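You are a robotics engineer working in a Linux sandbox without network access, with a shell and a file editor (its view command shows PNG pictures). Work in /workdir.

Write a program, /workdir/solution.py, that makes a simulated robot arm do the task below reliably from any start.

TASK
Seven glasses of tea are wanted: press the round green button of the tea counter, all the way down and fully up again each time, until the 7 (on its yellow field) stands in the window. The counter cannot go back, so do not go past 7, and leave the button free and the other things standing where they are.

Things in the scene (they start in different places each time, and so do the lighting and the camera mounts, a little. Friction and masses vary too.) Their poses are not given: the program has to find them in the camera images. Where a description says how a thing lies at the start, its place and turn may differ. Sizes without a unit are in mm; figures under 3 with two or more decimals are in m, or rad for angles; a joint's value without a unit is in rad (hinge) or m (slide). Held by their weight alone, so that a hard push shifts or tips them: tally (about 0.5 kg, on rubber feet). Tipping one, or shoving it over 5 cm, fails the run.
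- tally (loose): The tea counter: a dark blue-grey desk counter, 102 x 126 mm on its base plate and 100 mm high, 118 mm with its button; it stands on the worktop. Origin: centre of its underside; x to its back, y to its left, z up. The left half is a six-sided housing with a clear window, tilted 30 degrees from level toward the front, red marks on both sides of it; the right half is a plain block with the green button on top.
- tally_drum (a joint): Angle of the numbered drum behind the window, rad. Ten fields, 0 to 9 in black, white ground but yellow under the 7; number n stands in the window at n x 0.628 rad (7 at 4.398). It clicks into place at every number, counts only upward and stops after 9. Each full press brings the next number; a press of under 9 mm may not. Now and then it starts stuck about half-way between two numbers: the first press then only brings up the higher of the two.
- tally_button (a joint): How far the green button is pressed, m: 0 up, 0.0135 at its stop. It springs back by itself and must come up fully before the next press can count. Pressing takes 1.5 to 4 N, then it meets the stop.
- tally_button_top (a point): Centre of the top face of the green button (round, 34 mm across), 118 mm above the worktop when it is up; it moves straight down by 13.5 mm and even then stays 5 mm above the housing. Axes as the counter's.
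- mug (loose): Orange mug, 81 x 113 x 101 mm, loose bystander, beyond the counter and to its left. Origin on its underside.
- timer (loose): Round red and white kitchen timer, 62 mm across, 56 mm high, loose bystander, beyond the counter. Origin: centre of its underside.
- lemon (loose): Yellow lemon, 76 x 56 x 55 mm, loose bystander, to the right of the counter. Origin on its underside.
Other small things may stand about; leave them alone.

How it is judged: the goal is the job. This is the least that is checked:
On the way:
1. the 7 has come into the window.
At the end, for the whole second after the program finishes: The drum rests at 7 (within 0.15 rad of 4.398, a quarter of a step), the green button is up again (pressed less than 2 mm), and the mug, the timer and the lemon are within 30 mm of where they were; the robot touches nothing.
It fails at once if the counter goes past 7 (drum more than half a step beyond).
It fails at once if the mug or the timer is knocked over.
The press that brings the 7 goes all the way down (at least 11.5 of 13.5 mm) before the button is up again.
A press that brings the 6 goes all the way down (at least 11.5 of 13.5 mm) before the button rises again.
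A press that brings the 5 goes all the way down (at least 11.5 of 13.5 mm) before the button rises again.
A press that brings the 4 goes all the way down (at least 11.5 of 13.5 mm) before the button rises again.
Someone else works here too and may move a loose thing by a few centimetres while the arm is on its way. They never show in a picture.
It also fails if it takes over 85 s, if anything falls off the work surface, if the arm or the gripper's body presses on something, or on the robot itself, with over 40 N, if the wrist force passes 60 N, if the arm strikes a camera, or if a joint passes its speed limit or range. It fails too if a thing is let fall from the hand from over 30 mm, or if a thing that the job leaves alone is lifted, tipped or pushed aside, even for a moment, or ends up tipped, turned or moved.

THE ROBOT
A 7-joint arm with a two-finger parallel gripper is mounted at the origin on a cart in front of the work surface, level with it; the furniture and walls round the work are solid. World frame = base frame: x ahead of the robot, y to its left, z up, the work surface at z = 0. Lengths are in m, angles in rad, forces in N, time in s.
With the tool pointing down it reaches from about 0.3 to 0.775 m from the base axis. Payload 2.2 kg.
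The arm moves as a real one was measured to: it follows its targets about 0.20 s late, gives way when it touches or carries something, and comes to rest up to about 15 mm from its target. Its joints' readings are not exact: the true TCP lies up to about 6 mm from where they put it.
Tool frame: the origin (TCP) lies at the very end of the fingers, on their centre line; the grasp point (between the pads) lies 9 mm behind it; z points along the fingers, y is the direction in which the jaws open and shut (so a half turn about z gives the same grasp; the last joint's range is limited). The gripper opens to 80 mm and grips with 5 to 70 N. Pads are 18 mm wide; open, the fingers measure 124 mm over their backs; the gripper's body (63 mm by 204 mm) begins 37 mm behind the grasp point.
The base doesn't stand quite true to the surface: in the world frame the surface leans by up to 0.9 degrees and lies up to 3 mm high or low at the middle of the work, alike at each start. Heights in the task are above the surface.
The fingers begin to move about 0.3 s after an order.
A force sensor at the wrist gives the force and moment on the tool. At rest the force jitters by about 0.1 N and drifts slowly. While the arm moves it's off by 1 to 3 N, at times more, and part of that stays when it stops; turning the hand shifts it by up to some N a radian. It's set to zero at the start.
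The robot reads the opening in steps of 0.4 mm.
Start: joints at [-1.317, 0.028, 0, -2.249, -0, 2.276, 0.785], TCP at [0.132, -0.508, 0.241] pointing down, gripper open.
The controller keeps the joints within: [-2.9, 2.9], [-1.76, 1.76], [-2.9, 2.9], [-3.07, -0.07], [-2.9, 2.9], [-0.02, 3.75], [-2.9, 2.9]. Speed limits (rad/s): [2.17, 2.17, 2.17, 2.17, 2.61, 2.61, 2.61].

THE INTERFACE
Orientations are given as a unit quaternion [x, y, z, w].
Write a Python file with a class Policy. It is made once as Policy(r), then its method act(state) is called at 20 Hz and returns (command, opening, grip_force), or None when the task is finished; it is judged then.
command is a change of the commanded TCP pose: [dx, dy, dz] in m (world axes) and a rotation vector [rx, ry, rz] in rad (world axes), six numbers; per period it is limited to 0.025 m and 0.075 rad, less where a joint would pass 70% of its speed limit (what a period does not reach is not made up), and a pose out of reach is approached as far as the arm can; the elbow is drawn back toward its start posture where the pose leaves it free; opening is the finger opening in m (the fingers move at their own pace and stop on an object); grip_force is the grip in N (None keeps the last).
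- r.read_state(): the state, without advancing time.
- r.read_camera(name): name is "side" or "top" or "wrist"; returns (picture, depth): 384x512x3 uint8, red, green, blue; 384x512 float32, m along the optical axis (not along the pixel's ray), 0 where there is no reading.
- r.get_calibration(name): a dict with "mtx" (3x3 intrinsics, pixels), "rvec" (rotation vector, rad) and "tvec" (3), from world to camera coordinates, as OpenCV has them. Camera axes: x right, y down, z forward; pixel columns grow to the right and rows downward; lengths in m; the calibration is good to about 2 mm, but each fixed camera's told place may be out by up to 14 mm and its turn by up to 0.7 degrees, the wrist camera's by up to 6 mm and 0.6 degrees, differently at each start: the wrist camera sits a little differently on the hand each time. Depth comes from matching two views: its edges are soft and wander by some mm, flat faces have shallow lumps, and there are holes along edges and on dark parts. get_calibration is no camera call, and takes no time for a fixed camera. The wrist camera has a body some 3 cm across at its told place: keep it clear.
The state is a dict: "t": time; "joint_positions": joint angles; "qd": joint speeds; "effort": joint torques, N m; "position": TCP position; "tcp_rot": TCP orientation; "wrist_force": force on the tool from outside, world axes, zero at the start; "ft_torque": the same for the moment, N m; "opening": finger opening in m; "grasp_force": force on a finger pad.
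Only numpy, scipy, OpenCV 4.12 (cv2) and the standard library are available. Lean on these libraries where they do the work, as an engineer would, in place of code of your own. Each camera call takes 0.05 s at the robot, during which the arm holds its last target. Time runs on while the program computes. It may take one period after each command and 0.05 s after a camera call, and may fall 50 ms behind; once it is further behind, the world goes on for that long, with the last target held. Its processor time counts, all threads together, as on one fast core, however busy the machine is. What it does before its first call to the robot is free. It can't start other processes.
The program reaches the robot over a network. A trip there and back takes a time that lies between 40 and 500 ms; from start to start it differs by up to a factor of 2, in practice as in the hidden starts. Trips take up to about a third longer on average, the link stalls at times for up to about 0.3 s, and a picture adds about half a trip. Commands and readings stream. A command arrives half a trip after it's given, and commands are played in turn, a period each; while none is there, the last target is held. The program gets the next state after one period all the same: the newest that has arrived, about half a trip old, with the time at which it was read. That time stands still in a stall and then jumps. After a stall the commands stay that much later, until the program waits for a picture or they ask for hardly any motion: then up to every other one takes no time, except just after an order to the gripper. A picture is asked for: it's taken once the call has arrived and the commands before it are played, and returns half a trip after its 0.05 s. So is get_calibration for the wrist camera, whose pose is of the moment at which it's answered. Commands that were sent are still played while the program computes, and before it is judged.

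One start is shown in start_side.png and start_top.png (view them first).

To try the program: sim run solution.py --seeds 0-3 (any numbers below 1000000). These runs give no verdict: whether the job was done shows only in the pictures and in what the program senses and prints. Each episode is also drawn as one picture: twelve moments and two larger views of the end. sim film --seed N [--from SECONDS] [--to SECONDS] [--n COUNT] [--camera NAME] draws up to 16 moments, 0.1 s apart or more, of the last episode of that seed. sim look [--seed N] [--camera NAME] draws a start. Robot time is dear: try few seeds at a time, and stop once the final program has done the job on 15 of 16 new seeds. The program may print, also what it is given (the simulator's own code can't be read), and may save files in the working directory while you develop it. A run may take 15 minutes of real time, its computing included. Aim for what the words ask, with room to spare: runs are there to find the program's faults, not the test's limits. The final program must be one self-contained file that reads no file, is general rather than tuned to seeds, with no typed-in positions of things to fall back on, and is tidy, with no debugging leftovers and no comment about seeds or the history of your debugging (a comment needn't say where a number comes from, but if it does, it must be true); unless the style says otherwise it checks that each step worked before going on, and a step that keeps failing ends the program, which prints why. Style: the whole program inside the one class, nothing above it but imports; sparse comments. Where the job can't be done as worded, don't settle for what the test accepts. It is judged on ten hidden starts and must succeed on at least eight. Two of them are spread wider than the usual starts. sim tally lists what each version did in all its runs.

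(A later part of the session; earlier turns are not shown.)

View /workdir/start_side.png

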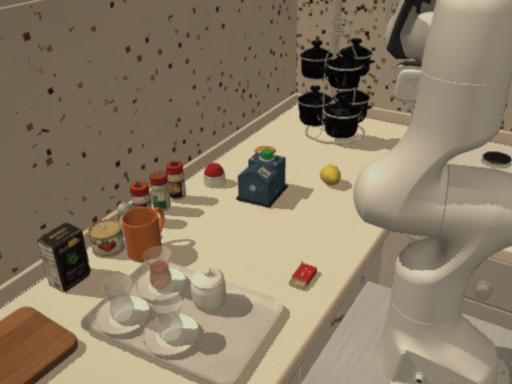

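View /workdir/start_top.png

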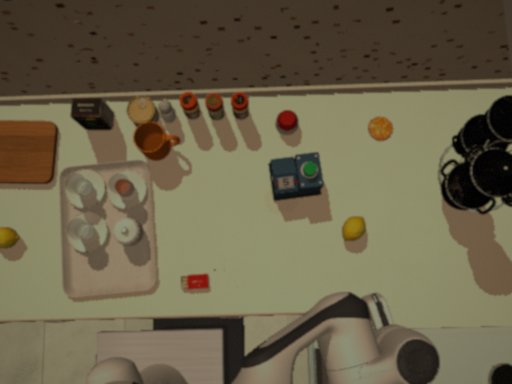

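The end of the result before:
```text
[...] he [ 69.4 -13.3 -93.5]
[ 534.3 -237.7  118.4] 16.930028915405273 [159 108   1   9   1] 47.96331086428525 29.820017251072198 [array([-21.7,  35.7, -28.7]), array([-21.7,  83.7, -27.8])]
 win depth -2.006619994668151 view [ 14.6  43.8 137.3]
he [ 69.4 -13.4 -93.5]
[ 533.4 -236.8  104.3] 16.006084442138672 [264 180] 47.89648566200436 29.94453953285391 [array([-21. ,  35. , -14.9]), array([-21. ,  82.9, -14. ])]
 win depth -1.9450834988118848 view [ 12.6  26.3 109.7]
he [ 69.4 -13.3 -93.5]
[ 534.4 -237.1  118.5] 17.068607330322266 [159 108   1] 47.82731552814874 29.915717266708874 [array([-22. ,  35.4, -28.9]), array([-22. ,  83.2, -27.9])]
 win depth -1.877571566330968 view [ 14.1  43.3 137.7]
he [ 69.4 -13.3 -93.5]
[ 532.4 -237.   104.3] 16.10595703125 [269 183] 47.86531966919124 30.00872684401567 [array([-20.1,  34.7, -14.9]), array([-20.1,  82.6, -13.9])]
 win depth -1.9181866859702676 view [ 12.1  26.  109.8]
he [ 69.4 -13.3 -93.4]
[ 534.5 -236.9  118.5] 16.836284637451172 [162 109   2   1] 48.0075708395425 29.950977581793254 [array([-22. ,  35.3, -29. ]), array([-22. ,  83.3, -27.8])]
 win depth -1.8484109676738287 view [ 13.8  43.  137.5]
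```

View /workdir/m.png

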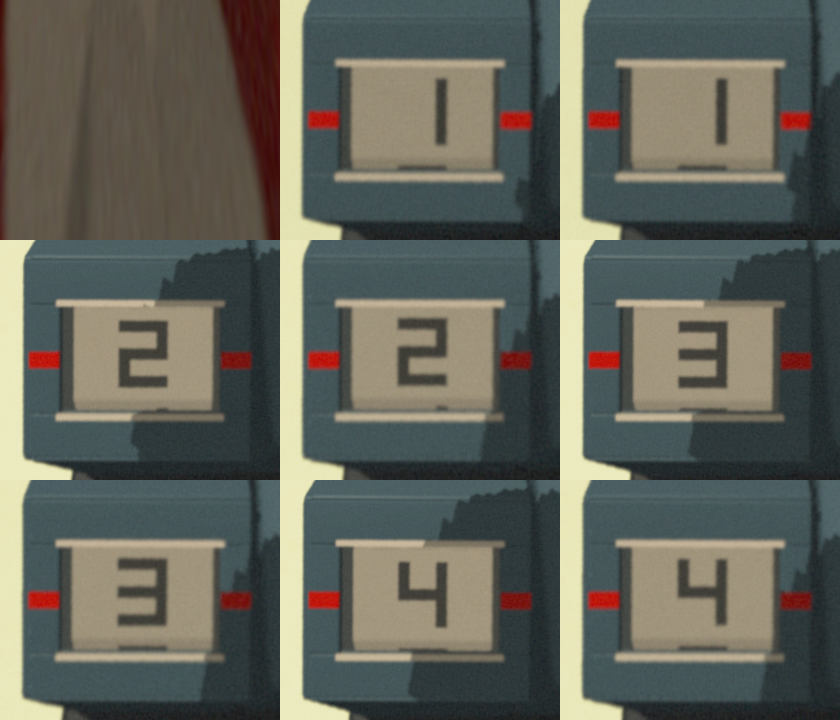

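```bash
cd /workdir; cat > solution.py <<'E'
import itertools

import cv2
import numpy as np
from scipy.spatial.transform import Rotation


class Policy:
    """Presses the counter's button with shut fingers, reading the window after every press."""

    DT = 0.05
    DEADLINE = 77.0
    UP = np.array([0.0, 0.0, 1.0])

    WANTED = 7
    BUTTON_HEIGHT = 0.118
    BUTTON_RADIUS = 0.017
    TRAVEL = 0.0135
    WINDOW_TILT = np.radians(30)
    # The two red marks, from the top of the raised button, in the counter's axes.
    MARKS = np.array([[-0.0217, 0.0357, -0.0284], [-0.0217, 0.0836, -0.0284]])
    SEGMENTS = ("abcdef", "bc", "abged", "abgcd", "fgbc", "afgcd", "afgedc", "abc", "abcdefg", "abcdfg")
    PIXEL = 0.00025

    CAMERA_TURN = np.radians(120)  # hand against counter: puts the wrist camera over the window
    SURVEY = 0.085
    HOVER = 0.035
    OVERDRIVE = 0.018  # the arm yields, so this depth past the stop gives some 11 N
    STOP_FORCE = 8.0
    MAX_FORCE = 25.0

    def __init__(self, r):
        self.r = r
        self.glyphs = [self.draw_digit(lit) for lit in self.SEGMENTS]
        self.state = r.read_state()
        self.target = np.array(self.state["position"], float)
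        axes = self.tool_axes()
        self.yaw = np.arctan2(axes[1, 0], axes[0, 0])
        self.tip = np.zeros(3)  # where the wrist camera sees the TCP, in the tool frame
        self.slack = np.zeros(3)  # reached minus wanted, learnt from the last way down
        self.steps = self.run()

    def act(self, state):
        self.state = state
        command = next(self.steps, None)
        if command is None:
            return None
        self.target = self.target + command[:3]
        self.yaw += command[5]
        return command, 0.0, 20.0

    # ---- the job ----

    def run(self):
        try:
            yield from self.count_up()
            print("The 7 stands in the window.")
        except RuntimeError as why:
            print(f"Stopped: {why}")
        yield from self.move(self.target + 0.05 * self.UP, 0.7)
        yield from self.hold(0.6)

    def count_up(self):
        self.measure_camera_mount()
        button, heading = self.find_counter()
        yield from self.move(button + self.SURVEY * self.UP, 4.0, self.hand_yaw(button, heading))
        yield from self.hold(0.4)
        view = yield from self.look()
        yield from self.go_over(view)

        last, misses, pressed = None, 0, False
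        while True:
            view = yield from self.look(settled=pressed)
            number = view["number"]
            if number == self.WANTED:
                return
            if number is not None and number > self.WANTED:
                raise RuntimeError(f"the counter shows {number} and cannot go back")
            if self.state["t"] > self.DEADLINE:
                raise RuntimeError("out of time")
            misses = misses + 1 if last is not None and number == last else 0
            if misses >= 4:
                raise RuntimeError(f"the counter stays at {number}")
            last = number
            if not pressed:
                self.slack[:2] = (self.state["position"] - self.target)[:2]
            if np.linalg.norm(self.aim(view) + self.HOVER * self.UP - self.target) > 0.015:
                yield from self.go_over(view)
                continue
            yield from self.press(view)
            pressed = True

    def go_over(self, view):
        yaw = self.hand_yaw(view["button"], view["heading"])
        seconds = max(1.0, 1.5 * abs(yaw - self.yaw))
        yield from self.move(self.aim(view) + self.HOVER * self.UP, seconds, yaw)

    def press(self, view):
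        top = self.aim(view)
        rest = self.state["wrist_force"][2]
        yield from self.move(top + 0.008 * self.UP, 0.6)

        planned = top[2] - self.TRAVEL - self.OVERDRIVE
        recent, waited, at_stop = {}, 0.0, False
        while not at_stop and self.target[2] > planned - 0.018:
            force = self.state["wrist_force"][2] - rest
            if force > self.MAX_FORCE:
                break
            recent[self.state["t"]] = (force, self.state["position"][2])
            if len(recent) >= 5:
                forces, heights = np.transpose(list(recent.values())[-5:])
                at_stop = forces.min() > self.STOP_FORCE and np.ptp(heights) < 0.0006
            if self.target[2] > planned:
                speed = 0.028
            else:
                # Readings come late: wait for them before creeping deeper.
                waited += self.DT
                speed = 0.008 if waited > 1.3 else 0.0
            yield np.array([0, 0, -speed * self.DT, 0, 0, 0])

        depth = top[2] - self.state["position"][2]
        if at_stop and abs(depth - self.TRAVEL) < 0.008:
            self.slack[:2] = (self.state["position"] - self.target)[:2]
            self.slack[2] += depth - self.TRAVEL
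        else:
            print("The button's stop was not felt where expected.")
        yield from self.move(np.append(self.target[:2], top[2] + self.HOVER), 0.8)

    def aim(self, view):
        """The TCP target that puts the fingertips on the button's top."""
        return view["button"] - self.tool_axes() @ self.tip - self.slack

    def hand_yaw(self, button, heading):
        # The last joint is at zero when the hand is turned 45 degrees from the arm's plane.
        middle = np.arctan2(button[1], button[0]) + np.pi / 4
        turn = (heading + self.CAMERA_TURN - middle + np.pi) % (2 * np.pi) - np.pi
        return middle + np.clip(turn, -2.55, 2.55)

    # ---- motion ----

    def move(self, position, seconds, yaw=None):
        change = np.r_[position - self.target, 0, 0, 0 if yaw is None else yaw - self.yaw]
        u = np.linspace(0, 1, round(seconds / self.DT) + 1)
        for share in np.diff(u * u * (3 - 2 * u)):
            yield share * change

    def hold(self, seconds):
        for _ in range(round(seconds / self.DT)):
            yield np.zeros(6)

    def tool_axes(self):
        return Rotation.from_quat(self.state["tcp_rot"]).as_matrix()

    # ---- seeing ----

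    def measure_camera_mount(self):
        self.wrist_mtx, axes, place = self.told_camera("wrist")
        tool = self.tool_axes()
        self.mount = tool.T @ axes, tool.T @ (place - self.state["position"])

    def told_camera(self, name):
        calibration = self.r.get_calibration(name)
        axes = Rotation.from_rotvec(np.ravel(calibration["rvec"])).as_matrix().T
        return np.asarray(calibration["mtx"]), axes, -axes @ np.ravel(calibration["tvec"])

    def capture(self, name):
        """The picture, each pixel's world point (NaN without depth) and the camera."""
        picture, depth = self.r.read_camera(name)
        self.state = self.r.read_state()
        if name == "wrist":
            tool = self.tool_axes()
            camera = self.wrist_mtx, tool @ self.mount[0], tool @ self.mount[1] + self.state["position"]
        else:
            camera = self.told_camera(name)
        mtx, axes, place = camera
        rows, columns = np.indices(depth.shape, dtype=np.float32)
        depth = np.where(depth > 0, depth, np.nan)
        rays = np.dstack([columns * depth, rows * depth, depth])
        points = cv2.transform(rays, np.c_[axes @ np.linalg.inv(mtx), place])
        return picture.astype(np.float32), points, camera

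    def find_counter(self):
        """Rough place of the button and heading of the counter, from a fixed camera."""
        for name in ("top", "top", "side"):
            picture, points, _ = self.capture(name)
            button = self.find_button(picture, points, 0.008)
            if button is None:
                continue
            offsets = points - button
            body = ((np.hypot(offsets[..., 0], offsets[..., 1]) < 0.11)
                    & (abs(offsets[..., 2] + 0.03) < 0.03) & (picture[..., 2] > 0.8 * picture[..., 0]))
            if body.sum() > 100:
                left = offsets[body].mean(axis=0)
                return button, np.arctan2(-left[0], left[1])
        raise RuntimeError("no fixed camera shows the counter")

    def look(self, settled=False):
        """Locate and read the counter with the wrist camera, backing off if that fails."""
        for attempt in range(5):
            if attempt in (2, 3):
                yield from self.move(self.target + 0.04 * self.UP, 0.7)
            yield from self.hold(0.7)
            picture, points, camera = self.capture("wrist")
            button = self.find_button(picture, points, 0.003)
            marks = None if button is None else self.find_marks(picture, points, button)
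            if marks is None:
                why = "the wrist camera does not show the raised button and the window"
                continue
            left = marks[1] - marks[0]
            heading = np.arctan2(-left[0], left[1])
            digit, yellow = self.read_window(self.rectify(picture, camera, marks.mean(axis=0), heading))
            if digit == self.WANTED:
                clear = yellow > 0.7
            elif digit is not None:
                clear = yellow < 0.3
            else:
                # Only before the first press can the drum stand between two numbers.
                clear = not settled and yellow < 0.85
            if clear:
                self.find_fingertips(points)
                return {"button": button, "heading": heading, "number": digit}
            why = f"the window is unclear (digit {digit}, {yellow:.0%} yellow)"
        raise RuntimeError(why)

    @staticmethod
    def blobs(mask, points, least):
        """World points of each connected part of the mask."""
        _, labels, stats, _ = cv2.connectedComponentsWithStats(mask.astype(np.uint8))
        labels, points = labels[mask], points[mask]
        return [points[labels == i] for i in np.flatnonzero(stats[:, cv2.CC_STAT_AREA] >= least) if i]

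    def find_button(self, picture, points, noise):
        red, green, blue = cv2.split(picture)
        mask = (green > 1.5 * red) & (green > 1.4 * blue) & (green > 20)
        mask &= abs(points[..., 2] - self.BUTTON_HEIGHT) < 0.035
        for blob in sorted(self.blobs(mask, points, 30), key=len, reverse=True):
            face = blob[abs(blob[:, 2] - np.percentile(blob[:, 2], 70)) < noise]
            centre, radius = cv2.minEnclosingCircle(face[:, :2] * 1000)
            if abs(radius / 1000 - self.BUTTON_RADIUS) < noise:
                return np.append(np.divide(centre, 1000), np.median(face[:, 2]))
        return None

    def find_marks(self, picture, points, button):
        """The pair of red spots that fits the counter's shape with the button up, or None."""
        red, green, blue = cv2.split(picture)
        mask = (red > 1.8 * green) & (red > 1.8 * blue) & (red > 25)
        mask &= abs(points[..., 2] - button[2] - self.MARKS[0, 2]) < 0.012
        spots = [np.median(blob, axis=0) for blob in self.blobs(mask, points, 8)]
        spots = [spot for spot in spots if np.linalg.norm(spot - button) < 0.11]
        best, least = None, 0.005
        for pair in map(np.array, itertools.permutations(spots, 2)):
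            left = pair[1] - pair[0]
            turn = Rotation.from_euler("z", np.arctan2(-left[0], left[1]))
            error = np.linalg.norm(turn.apply(self.MARKS) + button - pair, axis=1).max()
            if error < least:
                best, least = pair, error
        return best

    def find_fingertips(self, points):
        """Correct the camera's told place by where it sees the shut pads' near edge."""
        local = (points[::2] - self.state["position"]).reshape(-1, 3) @ self.tool_axes()
        pads = local[(abs(local - [0.009, 0, -0.009]) < [0.012, 0.03, 0.007]).all(axis=1)]
        if len(pads) > 100:
            tip = np.array([np.median(pads[:, 0]) - 0.009, np.percentile(pads[:, 1], [10, 90]).mean(), 0])
            if np.linalg.norm(tip) < 0.009:
                self.tip = tip

    def rectify(self, picture, camera, centre, heading):
        """The drum's field seen square on, 30 mm wide and 28 mm high."""
        mtx, axes, place = camera
        up, left, normal = Rotation.from_euler("yz", [-self.WINDOW_TILT, heading]).as_matrix().T
        width, height = 120, 112
        corner = centre - 0.002 * normal + self.PIXEL * (left * width + up * height) / 2
        homography = mtx @ axes.T @ np.column_stack([-self.PIXEL * left, -self.PIXEL * up, corner - place])
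        return cv2.warpPerspective(picture, homography, (width, height),
                                   flags=cv2.INTER_LINEAR | cv2.WARP_INVERSE_MAP)

    def read_window(self, field):
        """The digit in the middle (None if there is none) and the yellow share of the ground."""
        red, _, blue = cv2.split(field)
        scores = [cv2.matchTemplate(red[6:-6, 12:-12], glyph, cv2.TM_CCOEFF_NORMED).max()
                  for glyph in self.glyphs]
        digit = int(np.argmax(scores)) if max(scores) > 0.75 else None
        red, blue = red[20:-20], blue[20:-20]
        ground = red > 0.7 * np.percentile(red, 75)
        return digit, np.mean(blue[ground] < 0.45 * red[ground])

    @staticmethod
    def draw_digit(lit):
        """A dark seven-segment digit on a light ground, at the scale of the rectified field."""
        bars = {"a": (0, 0, 49, 10), "g": (0, 28, 49, 38), "d": (0, 56, 49, 66), "f": (0, 0, 10, 38),
                "e": (0, 28, 10, 66), "b": (39, 0, 49, 38), "c": (39, 28, 49, 66)}
        glyph = np.ones((79, 74), np.float32)
        for name in lit:
            x0, y0, x1, y1 = bars[name]
            cv2.rectangle(glyph, (x0 + 12, y0 + 6), (x1 + 12, y1 + 6), 0, cv2.FILLED)
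        return cv2.GaussianBlur(glyph, (0, 0), 2)
E
cat > dbg_tail.py <<'E'

import pickle, time
_Base = Policy
class Policy(_Base):
    def __init__(s, r):
        s.log=[]; s.pics=[]; s.fields=[]
        super().__init__(r)
    def act(s, st):
        s.log.append((st, s.target.copy()))
        o = super().act(st)
        if o is None: pickle.dump((s.log,s.pics,s.fields),open('d/r_%d.pkl'%(time.time()*1000),'wb'))
        return o
    def capture(s,n):
        o=super().capture(n); s.pics.append((n,o[0].astype(np.uint8),o[1],o[2],s.state)); return o
    def read_window(s,f):
        o=super().read_window(f); s.fields.append((f,o)); print('t %.1f'%s.state['t'],o[0],'%.2f'%o[1],end=' | '); return o
    def press(s,v):
        n=len(s.log); a=v['button']-s.tool_axes()@s.tip
        yield from super().press(v)
        L=[l[0] for l in s.log[n:]]; k=min(L,key=lambda q:q['position'][2])
        print('err',np.round((k['position']-a)*1e3,1),'F %.1f'%max(q['wrist_force'][2]-L[0]['wrist_force'][2] for q in L),'tip',np.round(s.tip[:2]*1e3,1),'b',np.round(v['button']*1e3),'h %.0f'%np.degrees(v['heading']))
E
cat > sheet.py <<'E'
import pickle,glob,numpy as np,cv2,sys
rows=[]
for f in sorted(glob.glob('d/r_*'))[-int(sys.argv[1]):]:
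    log,pics,fields=pickle.load(open(f,'rb'))
    t=[cv2.resize(pics[0][1],(150,112),interpolation=cv2.INTER_AREA),cv2.resize(pics[-1][1],(150,112),interpolation=cv2.INTER_AREA)]
    for a,o in fields[:10]:
        a=a.astype(np.uint8).copy();cv2.putText(a,'%s %.2f'%o,(2,108),0,.4,(0,0,255));t.append(a)
    t=np.hstack(t);rows.append(np.pad(t,((0,2),(0,1500-t.shape[1]),(0,0))))
cv2.imwrite('m.png',np.vstack(rows)[...,::-1])
E
cat > off.py <<'E'
import pickle,glob,numpy as np,cv2
from solution import Policy
log,pics=pickle.load(open(sorted(glob.glob('d/p1*'))[-1],'rb'))
o=pickle.load(open(sorted(glob.glob('d/p0*'))[-1],'rb'))
class Rb:
    def read_state(s): return s.p[4]
    def read_camera(s,n): return s.p[1],s.p[2]
    def get_calibration(s,n): return s.p[3]
r=Rb();r.p=pics[1];P=Policy(r);P.measure_camera_mount()
r.p=pics[0];print(P.find_counter())
r.p=('side',*o['side'][0],o['side'][1],o['st']);print(P.find_counter())
import time
for p in pics[1:]:
    r.p=p;t=time.process_time()
    g=P.look()
    try:
        while 1: next(g)
    except StopIteration as e: print(e.value,P.tip,time.process_time()-t)
    except RuntimeError as e: print(e)
E
python3 off.py
```

```text
(array([ 0.5438656 , -0.23175076,  0.12596521]), np.float64(0.5658216173530967))
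(array([ 0.54873547, -0.22288789,  0.10443354]), np.float64(0.5345757759693243))
{'button': array([ 0.5345481 , -0.23861539,  0.11814258]), 'heading': np.float32(0.5271066), 'number': 1} [-0.00394648  0.00073415  0.        ] 0.057417669999999976
{'button': array([ 0.53452264, -0.23759299,  0.11798316]), 'heading': np.float32(0.52351665), 'number': 1} [-0.00395203  0.00097269  0.        ] 0.09417063999999997
{'button': array([ 0.53462598, -0.23869429,  0.11804494]), 'heading': np.float32(0.52212644), 'number': 1} [-0.0039761   0.00076843  0.        ] 0.08680364000000007
the wrist camera does not show the raised button and the window
{'button': array([ 0.53426617, -0.23765121,  0.11818323]), 'heading': np.float32(0.52260166), 'number': 2} [-0.00389692  0.00095308  0.        ] 0.13600646000000038
the wrist camera does not show the raised button and the window
{'button': array([ 0.53447418, -0.23696346,  0.11819434]), 'heading': np.float32(0.5238334), 'number': 3} [-0.00399499  0.00093536  0.        ] 0.11492686000000019
the wrist camera does not show the raised button and the window
{'button': array([ 0.53452454, -0.23693124,  0.11824248]), 'heading': np.float32(0.5263079), 'number': 4} [-0.00389868  0.00086881  0.        ] 0.10846655000000016
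```

```bash
cd /workdir; cat solution.py dbg_tail.py > dbg.py; sim run dbg.py --seeds 0-3; python3 sheet.py 4
```

View /workdir/m.png

```text
seed 0: ran (24.72 s)
  peaks (forces smoothed over 0.04 s; joint_speed as a share of its limit): {'wrist_N': 11.3, 'joint_speed': 0.44}
  printed:
    t 6.2 4 0.00 | t 8.4 4 0.00 | err [ -0.8   1.  -15.5] F 10.4 tip [-3.   2.2] b [ 595. -382.  119.] h 43
    t 12.8 5 0.00 | err [ -1.    0.7 -15.8] F 10.5 tip [-3.   2.5] b [ 595. -382.  119.] h 42
    t 17.3 6 0.00 | err [ -0.5   0.3 -15.9] F 10.3 tip [-2.9  2.6] b [ 595. -382.  119.] h 42
    t 21.8 7 0.98 | The 7 stands in the window.
seed 1: ran (26.08 s)
  peaks (forces smoothed over 0.04 s; joint_speed as a share of its limit): {'wrist_N': 12.77, 'joint_speed': 0.32}
  printed:
    t 6.5 4 0.00 | t 8.8 4 0.00 | err [  0.1   0.6 -15.8] F 11.8 tip [-1.6 -3.8] b [ 494. -269.  119.] h -17
    t 13.7 5 0.00 | err [  4.   -3.2 -15.8] F 11.4 tip [-1.6 -4. ] b [ 495. -268.  119.] h -17
    t 18.4 6 0.00 | err [  0.3  -0.4 -15.9] F 12.3 tip [-1.6 -4.1] b [ 495. -268.  119.] h -17
    t 23.0 7 1.00 | The 7 stands in the window.
seed 2: ran (41.68 s)
  peaks (forces smoothed over 0.04 s; joint_speed as a share of its limit): {'wrist_N': 15.61, 'joint_speed': 0.43}
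  printed:
    t 7.0 1 0.00 | t 9.4 1 0.00 | err [ -0.4   0.9 -14.4] F 14.7 tip [-3.9  0.9] b [ 534. -239.  118.] h 30
    t 14.2 2 0.00 | err [ -0.4   0.9 -14.5] F 13.5 tip [-4.  1.] b [ 535. -238.  118.] h 30
    t 19.0 3 0.00 | err [ -0.2   0.4 -14.5] F 13.3 tip [-4.   0.8] b [ 535. -239.  118.] h 30
    t 23.8 4 0.00 | err [  0.6  -0.3 -14.5] F 13.1 tip [-4.   0.8] b [ 535. -238.  118.] h 30
    t 28.7 5 0.00 | err [  0.5  -0.2 -14.5] F 13.3 tip [-4.   1.1] b [ 535. -238.  118.] h 30
    t 33.7 6 0.00 | err [ -0.   -0.  -14.5] F 14.1 tip [-3.9  0.9] b [ 535. -238.  118.] h 30
    t 38.6 7 0.99 | The 7 stands in the window.
seed 3: ran (39.0 s)
  peaks (forces smoothed over 0.04 s; joint_speed as a share of its limit): {'wrist_N': 16.58, 'joint_speed': 0.36}
  printed:
    t 6.5 1 0.00 | t 8.8 1 0.00 | err [  1.    0.9 -16.6] F 13.2 tip [0.8 0.9] b [ 427. -258.  119.] h -10
    t 13.4 2 0.00 | err [ -0.3  -0.2 -16.7] F 15.6 tip [0.8 0.7] b [ 427. -257.  119.] h -10
    t 18.1 3 0.00 | err [ -0.1  -0.  -16.7] F 15.2 tip [0.8 0.8] b [ 427. -258.  119.] h -10
    t 22.6 4 0.00 | err [  0.6  -0.1 -16.8] F 15.5 tip [0.9 0.6] b [ 426. -258.  119.] h -10
    t 27.1 5 0.00 | err [  0.1   0.2 -16.8] F 15.7 tip [0.8 0.5] b [ 426. -258.  119.] h -10
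    t 31.5 6 0.00 | err [  0.    0.1 -16.8] F 15.1 tip [0.8 0.7] b [ 427. -258.  119.] h -10
    t 36.1 7 0.97 | The 7 stands in the window.
seed 0 drawn, picture: /workdir/pics/film_6_0.png
seed 1 drawn, picture: /workdir/pics/film_6_1.png
seed 2 drawn, picture: /workdir/pics/film_6_2.png
seed 3 drawn, picture: /workdir/pics/film_6_3.png
4 run
```

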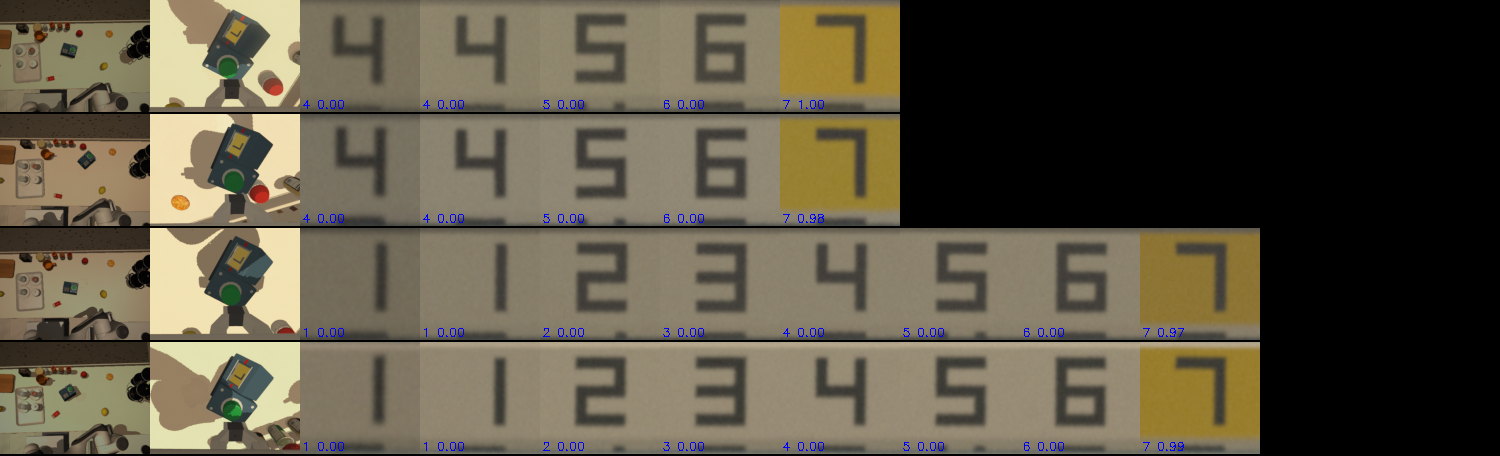

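```bash
cd /workdir; cat > marg.py <<'E'
import pickle,glob,numpy as np,cv2,sys
from solution import Policy
np.set_printoptions(precision=2,suppress=True,linewidth=170)
G=[Policy.draw_digit(l) for l in Policy.SEGMENTS]
P=Policy.__new__(Policy)
for f in sorted(glob.glob('d/r_*'))[-int(sys.argv[1]):]:
    log,pics,fields=pickle.load(open(f,'rb'));s=''
    for a,o in fields:
        red=a[...,0].copy();sc=np.array([cv2.matchTemplate(red[6:-6,12:-12],g,cv2.TM_CCOEFF_NORMED).max() for g in G])
        s+=' %s:%.2f/%.2f,b%.2f'%(o[0],*np.sort(sc)[::-1][:2],np.median((a[...,2]/a[...,0])[20:-20]))
    print(s)
    s=''
    for n,im,pts,cam,st in pics:
        im=im.astype(np.float32);b=P.find_button(im,pts,.003 if n=='wrist' else .008)
        if b is None: s+=' NOBUTTON';continue
        m=(np.linalg.norm(pts-b,axis=2)<.011);c=np.median(im[m],0)
        if n!='wrist': s+=' top g/r %.1f g/b %.1f g %d z %.3f|'%(c[1]/c[0],c[1]/c[2],c[1],b[2]);continue
        M=P.find_marks(im,pts,b)
        if M is None: s+=' NOMARK';continue
        l=M[1]-M[0];from scipy.spatial.transform import Rotation as R
        e=np.linalg.norm(R.from_euler('z',np.arctan2(-l[0],l[1])).apply(P.MARKS)+b-M,axis=1).max()
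        r=min((lambda k:k[0]/k[1:].max())(np.median(im[np.linalg.norm(pts-q,axis=2)<.002],0)) for q in M)
        s+=' g%.1f r%.1f e%.1f;'%(c[1]/max(c[0],c[2]),r,e*1e3)
    print('   ',s, 'j7 %.2f'%min(l[0]['joint_positions'][6] for l in log))
E
python3 marg.py 4
```

View /workdir/pics/film_6_0.png

```text
 4:0.99/0.73,b0.76 4:1.00/0.74,b0.77 5:0.99/0.92,b0.77 6:0.99/0.93,b0.77 7:0.99/0.76,b0.31
     top g/r 3.5 g/b 2.8 g 88 z 0.101| g2.5 r2.5 e0.8; g2.1 r3.0 e1.2; g2.2 r3.1 e1.4; g2.2 r3.1 e1.3; g2.2 r3.1 e0.9; j7 -1.49
 4:0.99/0.72,b0.81 4:1.00/0.73,b0.81 5:0.98/0.92,b0.81 6:0.99/0.92,b0.81 7:1.00/0.79,b0.33
     top g/r 3.5 g/b 2.7 g 85 z 0.111| g2.2 r4.8 e0.8; g2.2 r4.8 e1.2; g2.2 r5.2 e1.1; g2.2 r5.3 e1.1; g2.2 r5.1 e1.0; j7 -2.52
 1:0.99/0.75,b0.78 1:0.99/0.76,b0.78 2:0.99/0.86,b0.78 3:0.99/0.92,b0.78 4:0.99/0.74,b0.78 5:0.99/0.92,b0.78 6:0.99/0.93,b0.78 7:1.00/0.78,b0.38
     top g/r 2.7 g/b 2.3 g 105 z 0.119| g2.3 r4.2 e1.3; g2.3 r4.5 e1.2; g2.3 r4.6 e1.4; g2.3 r4.7 e1.5; g2.3 r4.6 e1.6; g2.3 r4.9 e1.9; g2.3 r4.7 e1.6; g2.3 r5.2 e1.4; j7 -1.71
 1:0.99/0.75,b0.77 1:0.99/0.76,b0.78 2:0.99/0.87,b0.78 3:0.99/0.92,b0.78 4:1.00/0.74,b0.78 5:0.99/0.93,b0.78 6:0.99/0.93,b0.78 7:0.99/0.76,b0.30
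     top g/r 3.2 g/b 2.6 g 92 z 0.126| g2.6 r6.1 e0.7; g2.6 r7.2 e0.8; g2.2 r6.8 e0.9; g2.2 r7.3 e1.2; g2.4 r7.5 e0.7; g2.3 r7.2 e0.7; g2.3 r7.2 e1.0; g2.3 r7.5 e0.7; j7 -2.24
```

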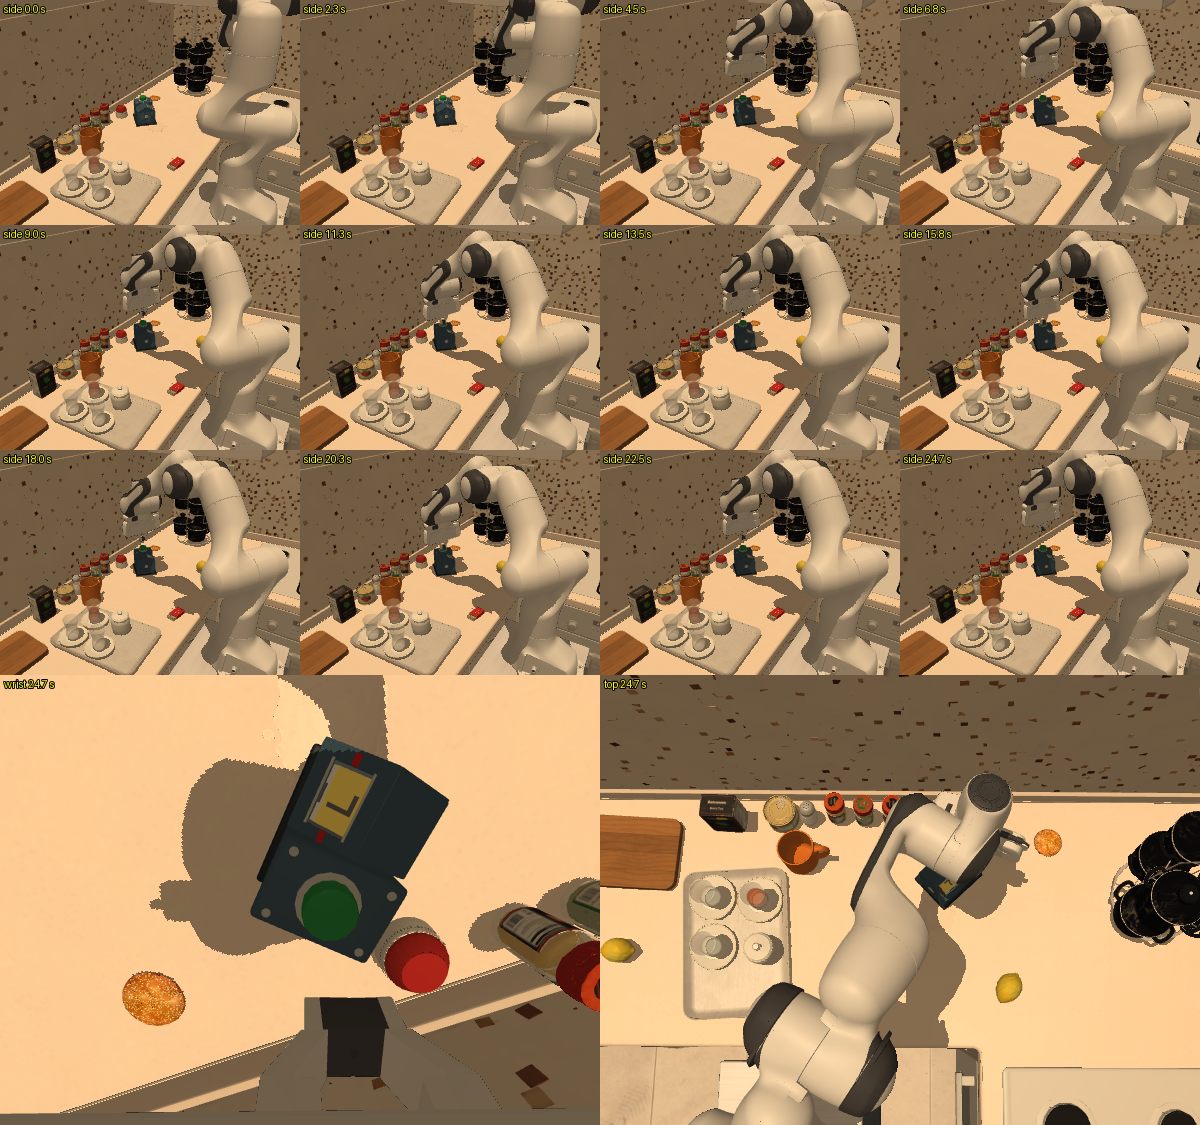

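```bash
cd /workdir; python3 - <<'E'
s=open('solution.py').read()
a=s.index("        last, misses, pressed = None");b=s.index("    def go_over")
s=s[:a]+'''        view = yield from self.look()
        self.slack[:2] = (self.state["position"] - self.target)[:2]

        failures = 0
        while view["number"] != self.WANTED:
            number = view["number"]
            if number is not None and number > self.WANTED:
                raise RuntimeError(f"the counter shows {number} and cannot go back")
            if self.state["t"] > self.DEADLINE:
                raise RuntimeError("out of time")

            if np.linalg.norm((self.aim(view) - self.target)[:2]) > 0.015:
                yield from self.go_over(view)
                trouble = "the button is not under the fingers"
            elif (yield from self.press(view)):
                trouble = None
            else:
                trouble = "the button's stop was not felt where expected"
            view = yield from self.look(may_be_stuck=number is None)
            if trouble is None and view["number"] == number:
                trouble = "the press did not bring the next number"

            failures = failures + 1 if trouble else 0
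            if failures == 4:
                raise RuntimeError(trouble)

'''+s[b:]
s=s.replace("yield from self.go_over(view)\n\n        view = yield","yield from self.go_over(view)\n        view = yield")
s=s.replace('''    def press(self, view):
''','''    def press(self, view):
        """One stroke down and up again; tells whether the button's stop was felt."""
''')
s=s.replace("yield from self.move(top + 0.008 * self.UP, 0.6)","yield from self.move(top + 0.008 * self.UP, max(0.6, 15 * (self.target[2] - top[2])))")
s=s.replace('''        if at_stop and abs(depth - self.TRAVEL) < 0.008:
''','''        felt = at_stop and abs(depth - self.TRAVEL) < 0.009
        if felt:
''')
s=s.replace('''        else:
            print("The button's stop was not felt where expected.")
''','')
s=s.replace("top[2] + self.HOVER), 0.8)\n","top[2] + self.HOVER), 0.8)\n        return felt\n")
s=s.replace("def look(self, settled=False)","def look(self, may_be_stuck=True)")
s=s.replace('''                # Only before the first press can the drum stand between two numbers.
                clear = not settled and yellow < 0.85''','''                # A drum stuck between two numbers shows no whole digit and is at most partly yellow.
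                clear = may_be_stuck and yellow < 0.9''')
s=s.replace("max(scores) > 0.75","max(scores) > 0.88").replace("0.45 * red[ground]","0.56 * red[ground]")
s=s.replace("gives some 11 N","gives some 10 to 15 N")
open('solution.py','w').write(s)
d=open('dbg_tail.py').read()
d=d.replace("        yield from super().press(v)","        o=yield from super().press(v)").replace("np.degrees(v['heading']))","np.degrees(v['heading']),o); return o")
d=d.replace("    def press(","    def find_counter(s):\n        o=super().find_counter(); print('top',np.round(o[0]*1e3),'h %.0f'%np.degrees(o[1])); return o\n    def press(")
open('dbg_tail.py','w').write(d)
E
cat solution.py dbg_tail.py > dbg.py; sim run dbg.py --seeds 10-17 | grep -v drawn; python3 sheet.py 8; python3 marg.py 8
```

View /workdir/m.png

```text
seed 10: ran (29.44 s)
  peaks (forces smoothed over 0.04 s; joint_speed as a share of its limit): {'wrist_N': 14.26, 'joint_speed': 0.32}
  printed:
    top [ 476. -322.  106.] h -23
    t 6.4 3 0.00 | t 8.6 3 0.00 | err [  0.3   0.9 -11.2] F 13.1 tip [-3.5 -3.4] b [ 471. -334.  114.] h -28 True
    t 13.0 4 0.00 | err [  3.9  -2.9 -11.4] F 11.5 tip [-3.5 -3.4] b [ 472. -334.  114.] h -28 True
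    t 17.6 5 0.00 | err [  0.2  -0.3 -11.3] F 11.7 tip [-3.5 -3.5] b [ 472. -334.  114.] h -28 True
    t 22.0 6 0.00 | err [ -0.4   0.3 -11.3] F 12.3 tip [-3.5 -3.4] b [ 472. -334.  114.] h -28 True
    t 26.5 7 1.00 | The 7 stands in the window.
seed 11: ran (19.97 s)
  peaks (forces smoothed over 0.04 s; joint_speed as a share of its limit): {'wrist_N': 14.83, 'joint_speed': 0.36}
  printed:
    top [ 446. -240.  113.] h -1
    t 6.3 5 0.00 | t 8.4 5 0.00 | err [  0.4   1.  -13.6] F 13.2 tip [-4.1  1.2] b [ 465. -247.  116.] h 0 True
    t 12.8 6 0.00 | err [  4.5  -3.5 -13.6] F 14.1 tip [-4.1  1.1] b [ 465. -247.  116.] h 0 True
    t 17.1 7 1.00 | The 7 stands in the window.
seed 12: ran (28.67 s)
  peaks (forces smoothed over 0.04 s; joint_speed as a share of its limit): {'wrist_N': 13.18, 'joint_speed': 0.39}
  printed:
    top [ 540. -266.  108.] h 15
    t 6.3 3 0.00 | t 8.4 3 0.00 | err [  0.2   1.1 -17.7] F 10.7 tip [2.3 0.1] b [ 535. -279.  121.] h 7 True
    t 13.0 4 0.00 | err [  5.3  -2.1 -18. ] F 11.8 tip [ 2.4 -0.1] b [ 535. -279.  121.] h 7 True
    t 17.3 5 0.00 | err [  1.1  -0.4 -18. ] F 12.3 tip [2.5 0.2] b [ 536. -279.  121.] h 7 True
    t 21.6 6 0.00 | err [ -0.1   0.2 -18. ] F 12.3 tip [ 2.4 -0.1] b [ 535. -279.  121.] h 7 True
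    t 25.8 7 1.00 | The 7 stands in the window.
seed 13: ran (34.09 s)
  peaks (forces smoothed over 0.04 s; joint_speed as a share of its limit): {'wrist_N': 19.43, 'joint_speed': 0.44}
  printed:
    top [ 411. -248.  120.] h 25
    t 6.4 2 0.00 | t 8.7 2 0.00 | err [  0.2   0.9 -17.1] F 14.6 tip [-0.1  2.8] b [ 398. -257.  119.] h 27 True
    t 13.3 3 0.00 | err [ -0.4  -0.2 -17.2] F 17.8 tip [-0.1  3. ] b [ 399. -256.  119.] h 27 True
    t 17.8 4 0.00 | err [  0.1  -0.3 -17.3] F 18.0 tip [-0.  3.] b [ 399. -256.  119.] h 27 True
    t 22.3 5 0.00 | err [  0.3  -0.2 -17.2] F 17.8 tip [-0.1  2.8] b [ 399. -256.  119.] h 27 True
    t 26.8 6 0.00 | err [ -0.    0.2 -17.2] F 18.1 tip [-0.1  3.1] b [ 399. -257.  119.] h 27 True
    t 31.2 7 1.00 | The 7 stands in the window.
seed 14: ran (31.67 s)
  peaks (forces smoothed over 0.04 s; joint_speed as a share of its limit): {'wrist_N': 15.38, 'joint_speed': 0.37}
  printed:
    top [ 335. -409.  111.] h -23
    t 6.8 3 0.00 | t 9.3 3 0.00 | err [  0.4   0.7 -15.9] F 11.2 tip [-2.2  1.6] b [ 335. -428.  116.] h -19 True
    t 14.2 4 0.00 | err [  2.7  -4.9 -16.1] F 13.3 tip [-2.2  1.6] b [ 335. -428.  116.] h -19 True
    t 18.9 5 0.00 | err [  0.5  -1.2 -16.1] F 14.6 tip [-2.1  1.6] b [ 335. -428.  116.] h -19 True
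    t 23.8 6 0.00 | err [ -0.3   0.3 -16.1] F 14.3 tip [-2.2  1.6] b [ 335. -428.  116.] h -19 True
    t 28.6 7 1.00 | The 7 stands in the window.
seed 15: ran (34.98 s)
  peaks (forces smoothed over 0.04 s; joint_speed as a share of its limit): {'wrist_N': 11.58, 'joint_speed': 0.37}
  printed:
    top [ 607. -230.  133.] h 12
    t 6.4 2 0.00 | t 8.8 2 0.00 | err [ -0.2   1.4 -17.8] F 10.2 tip [ 1.7 -5. ] b [ 605. -243.  123.] h 1 True
    t 13.7 3 0.00 | err [  5.6  -1.6 -17.9] F 10.5 tip [ 1.7 -4.8] b [ 605. -243.  123.] h 1 True
    t 18.3 4 0.00 | err [  0.9  -0.4 -18. ] F 11.2 tip [ 1.7 -5. ] b [ 605. -242.  123.] h 1 True
    t 22.9 5 0.00 | err [ -0.3   0.2 -18. ] F 11.9 tip [ 1.7 -5. ] b [ 605. -242.  123.] h 1 True
    t 27.4 6 0.00 | err [ -0.6   0.5 -18. ] F 10.8 tip [ 1.7 -5.1] b [ 605. -243.  123.] h 1 True
    t 32.0 7 1.00 | The 7 stands in the window.
seed 16: ran (26.04 s)
  peaks (forces smoothed over 0.04 s; joint_speed as a share of its limit): {'wrist_N': 11.54, 'joint_speed': 0.39}
  printed:
    top [ 554. -348.  112.] h 12
    t 6.5 4 0.00 | t 8.8 4 0.00 | err [ -1.2   1.7 -17.7] F 12.6 tip [-2.5 -1.1] b [ 561. -343.  121.] h -0 True
    t 13.7 5 0.00 | err [  4.1  -2.  -17.8] F 10.7 tip [-2.6 -0.9] b [ 561. -343.  121.] h 0 True
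    t 18.5 6 0.00 | err [  2.   -1.1 -17.9] F 11.4 tip [-2.6 -1. ] b [ 561. -343.  121.] h 0 True
    t 23.1 7 1.00 | The 7 stands in the window.
seed 17: ran (34.58 s)
  peaks (forces smoothed over 0.04 s; joint_speed as a share of its limit): {'wrist_N': 12.67, 'joint_speed': 0.29}
  printed:
    top [ 515. -154.  108.] h -15
    t 6.4 2 0.00 | t 8.6 2 0.00 | err [  0.3   0.7 -17.6] F 9.8 tip [ 3.8 -0.9] b [ 526. -164.  122.] h -16 True
    t 13.3 3 0.00 | err [  4.6  -3.1 -17.6] F 12.0 tip [ 3.7 -0.9] b [ 526. -164.  122.] h -16 True
    t 17.9 4 0.00 | err [  0.1  -0.5 -17.7] F 12.5 tip [ 3.7 -0.9] b [ 526. -164.  122.] h -16 True
    t 22.3 5 0.00 | err [ -1.3   0.1 -17.7] F 12.5 tip [ 3.8 -1.1] b [ 526. -164.  122.] h -16 True
    t 26.9 6 0.00 | err [ -0.2   0.1 -17.6] F 12.9 tip [ 3.6 -1. ] b [ 526. -164.  122.] h -17 True
    t 31.6 7 1.00 | The 7 stands in the window.
8 run
 5:0.99/0.92,b0.76 5:0.99/0.93,b0.75 6:0.99/0.92,b0.75 7:1.00/0.75,b0.22
     top g/r 3.8 g/b 2.6 g 94 z 0.113| g2.5 r5.6 e1.6; g2.2 r6.3 e1.3; g2.5 r6.5 e1.2; g2.5 r7.0 e1.0; j7 -1.79
 3:0.98/0.91,b0.74 3:0.98/0.91,b0.75 4:1.00/0.74,b0.74 5:0.99/0.92,b0.74 6:0.99/0.92,b0.75 7:1.00/0.78,b0.25
     top g/r 2.0 g/b 2.1 g 96 z 0.106| g2.4 r4.8 e1.3; g2.3 r5.7 e1.0; g2.3 r6.1 e1.4; g2.3 r6.0 e1.6; g2.3 r5.7 e1.8; g2.3 r6.0 e1.6; j7 -1.45
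 3:0.98/0.91,b0.85 3:0.99/0.92,b0.85 4:1.00/0.74,b0.85 5:0.99/0.92,b0.85 6:0.99/0.93,b0.85 7:1.00/0.76,b0.30
     top g/r 2.6 g/b 2.3 g 124 z 0.108| g2.2 r5.2 e1.0; g2.2 r5.4 e0.7; g2.3 r6.2 e0.8; g2.2 r6.4 e0.9; g2.2 r5.7 e0.7; g2.2 r6.0 e0.9; j7 -1.95
 2:0.97/0.83,b0.79 2:0.99/0.86,b0.79 3:0.99/0.92,b0.79 4:1.00/0.73,b0.79 5:0.99/0.92,b0.79 6:0.99/0.93,b0.79 7:1.00/0.78,b0.36
     top g/r 2.1 g/b 2.1 g 101 z 0.120| g2.0 r2.5 e1.5; g1.9 r3.3 e1.9; g2.0 r3.4 e1.8; g2.0 r3.4 e1.7; g2.0 r3.5 e1.6; g2.0 r3.4 e1.8; g2.0 r3.5 e1.6; j7 -2.34
 3:0.97/0.90,b0.76 3:0.99/0.92,b0.76 4:1.00/0.73,b0.76 5:0.99/0.92,b0.76 6:0.99/0.93,b0.76 7:0.99/0.77,b0.35
     top g/r 2.7 g/b 2.4 g 118 z 0.111| g2.4 r2.2 e1.9; g2.0 r2.5 e1.5; g2.2 r2.7 e1.8; g2.2 r2.6 e1.6; g2.2 r2.6 e1.7; g2.2 r2.7 e1.9; j7 -1.88
 4:0.99/0.73,b0.81 4:0.99/0.74,b0.81 5:0.99/0.93,b0.81 6:0.99/0.93,b0.81 7:1.00/0.76,b0.37
     top g/r 3.3 g/b 2.6 g 108 z 0.112| g2.2 r1.9 e0.8; g1.8 r3.0 e0.8; g1.7 r3.1 e0.9; g1.8 r3.2 e0.8; g1.8 r3.1 e0.8; j7 -1.99
 2:0.98/0.85,b0.82 2:0.99/0.86,b0.82 3:0.99/0.92,b0.82 4:0.99/0.73,b0.82 5:0.99/0.93,b0.82 6:0.99/0.93,b0.82 7:1.00/0.75,b0.32
     top g/r 2.4 g/b 2.2 g 119 z 0.133| g2.1 r3.1 e0.9; g2.1 r3.8 e0.8; g2.0 r3.5 e0.9; g2.0 r3.5 e0.8; g2.1 r3.6 e0.9; g2.0 r3.6 e0.9; g2.1 r3.6 e0.9; j7 -1.79
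 2:0.98/0.85,b0.77 2:0.99/0.86,b0.76 3:0.99/0.92,b0.76 4:0.99/0.74,b0.76 5:0.99/0.92,b0.76 6:0.99/0.93,b0.76 7:0.99/0.76,b0.29
     top g/r 2.3 g/b 2.3 g 95 z 0.108| g2.5 r5.6 e1.5; g2.5 r9.2 e1.6; g2.5 r9.2 e1.8; g2.5 r8.6 e1.7; g2.5 r9.0 e1.7; g2.5 r8.6 e1.7; g2.5 r9.2 e1.6; j7 -1.30
```

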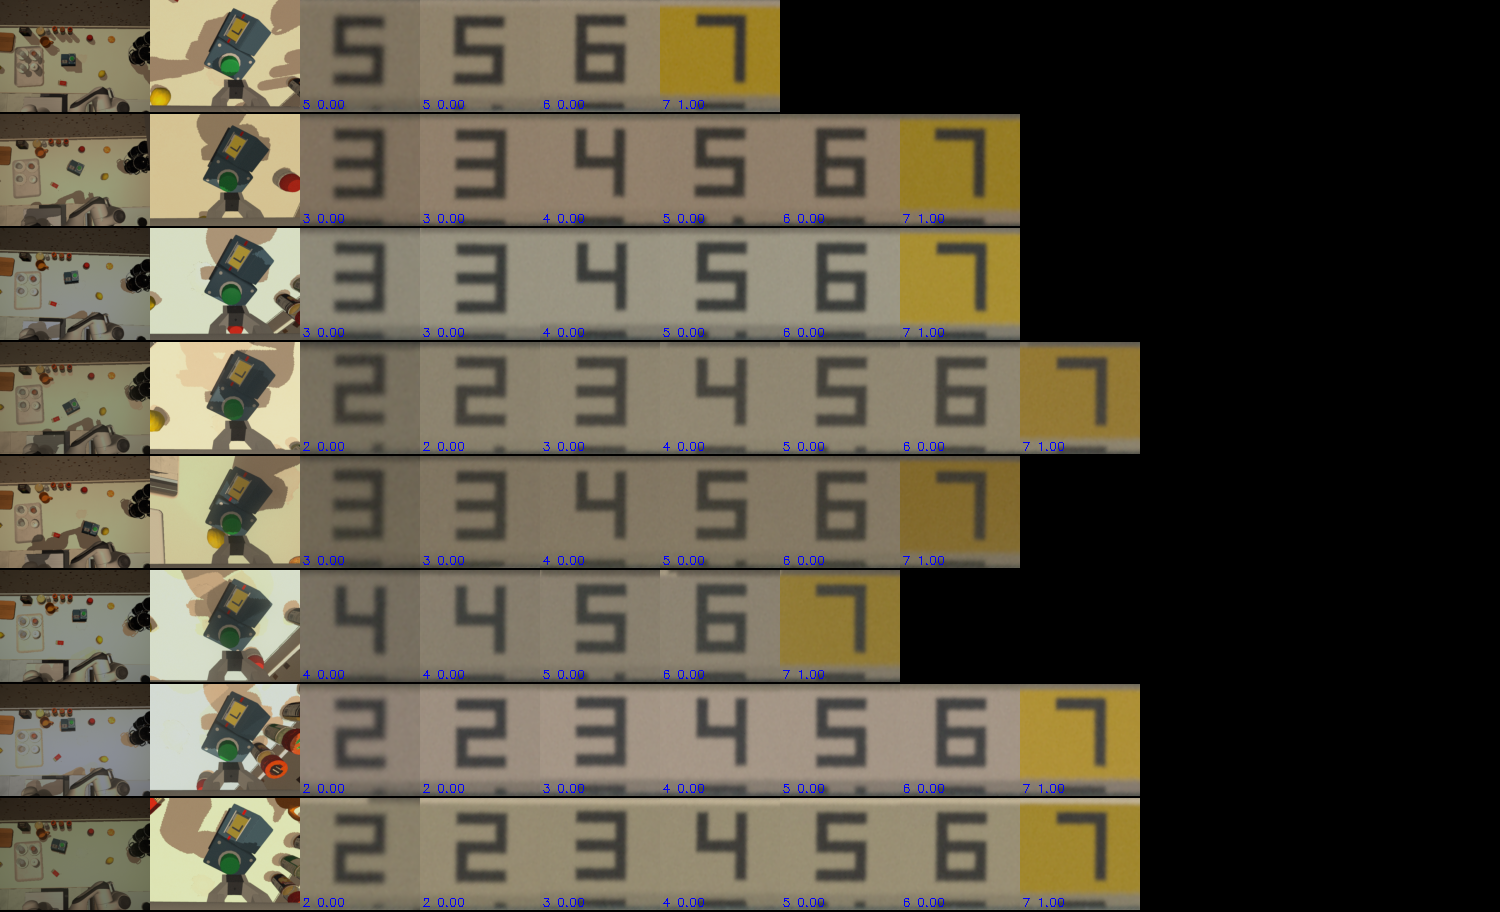

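```bash
cd /workdir; python3 - <<'E'
s=open('solution.py').read()
s=s.replace("(green > 1.5 * red) & (green > 1.4 * blue) & (green > 20)","(green > 1.3 * red) & (green > 1.25 * blue) & (green > 15)")
s=s.replace("(red > 1.8 * green) & (red > 1.8 * blue) & (red > 25)","(red > 1.4 * green) & (red > 1.3 * blue) & (red - green > 2 * (green - blue)) & (red > 15)")
open('solution.py','w').write(s)
E
cat > stress.py <<'E'
import pickle,glob,numpy as np,cv2
from solution import Policy
P=Policy.__new__(Policy);P.glyphs=[Policy.draw_digit(l) for l in Policy.SEGMENTS]
rng=np.random.default_rng(0)
mods={'none':lambda i:i,'haze':lambda i:i*.88+20,'dim':lambda i:i*.5+rng.normal(0,2,i.shape),'warm':lambda i:i*[1.1,1,.85],'cold':lambda i:i*[.87,1,1.15],'green':lambda i:i*[.92,1.05,.92],'bright':lambda i:i*1.6}
D=[pickle.load(open(f,'rb')) for f in sorted(glob.glob('d/r_*'))]
for name,m in mods.items():
    bad=[];n=0;mx=0
    for k,(log,pics,fields) in enumerate(D):
        for j,(nm,im,pts,cam,st) in enumerate(pics):
            n+=1;im=np.clip(m(im.astype(np.float32)),0,255).astype(np.float32)
            b=P.find_button(im,pts,.003 if nm=='wrist' else .008)
            if b is None: bad.append((k,j,'B'));continue
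            if nm!='wrist':continue
            M=P.find_marks(im,pts,b)
            if M is None: bad.append((k,j,'M'));continue
            l=M[1]-M[0];d,y=P.read_window(P.rectify(im,cam,M.mean(0),np.arctan2(-l[0],l[1])))
            if d!=fields[j-1][1][0] or (y>.7)!=(d==7) or .3<y<.7: bad.append((k,j,d,round(y,2)))
    print(name,n,bad)
E
python3 stress.py
for s in $(seq 20 67); do sim look --seed $s --camera top | sed "s/^/$s /"; done > looks.txt; python3 - <<'E'
import cv2,numpy as np
T=[]
for l in open('/workdir/looks.txt'):
    s,_,f=l.split();im=cv2.imread(f);b,g,r=cv2.split(im.astype(float))
    m=((g>1.6*r)&(g>1.6*b)&(g>50)).astype(np.uint8);k,lab,st,c=cv2.connectedComponentsWithStats(m);x,y=c[1+np.argmax(st[1:,4])].astype(int)
    t=cv2.resize(im[y-20:y+28,x-42:x+6],None,fx=4,fy=4,interpolation=cv2.INTER_LANCZOS4);t=cv2.convertScaleAbs(t,alpha=2);cv2.putText(t,s,(2,14),0,.5,(0,0,255));T.append(t)
cv2.imwrite('/workdir/m.png',np.vstack([np.hstack(T[i:i+8]) for i in range(0,48,8)]))
E
```

View /workdir/m.png

```text
none 86 []
haze 86 []
dim 86 []
warm 86 []
cold 86 []
green 86 []
bright 86 []
```

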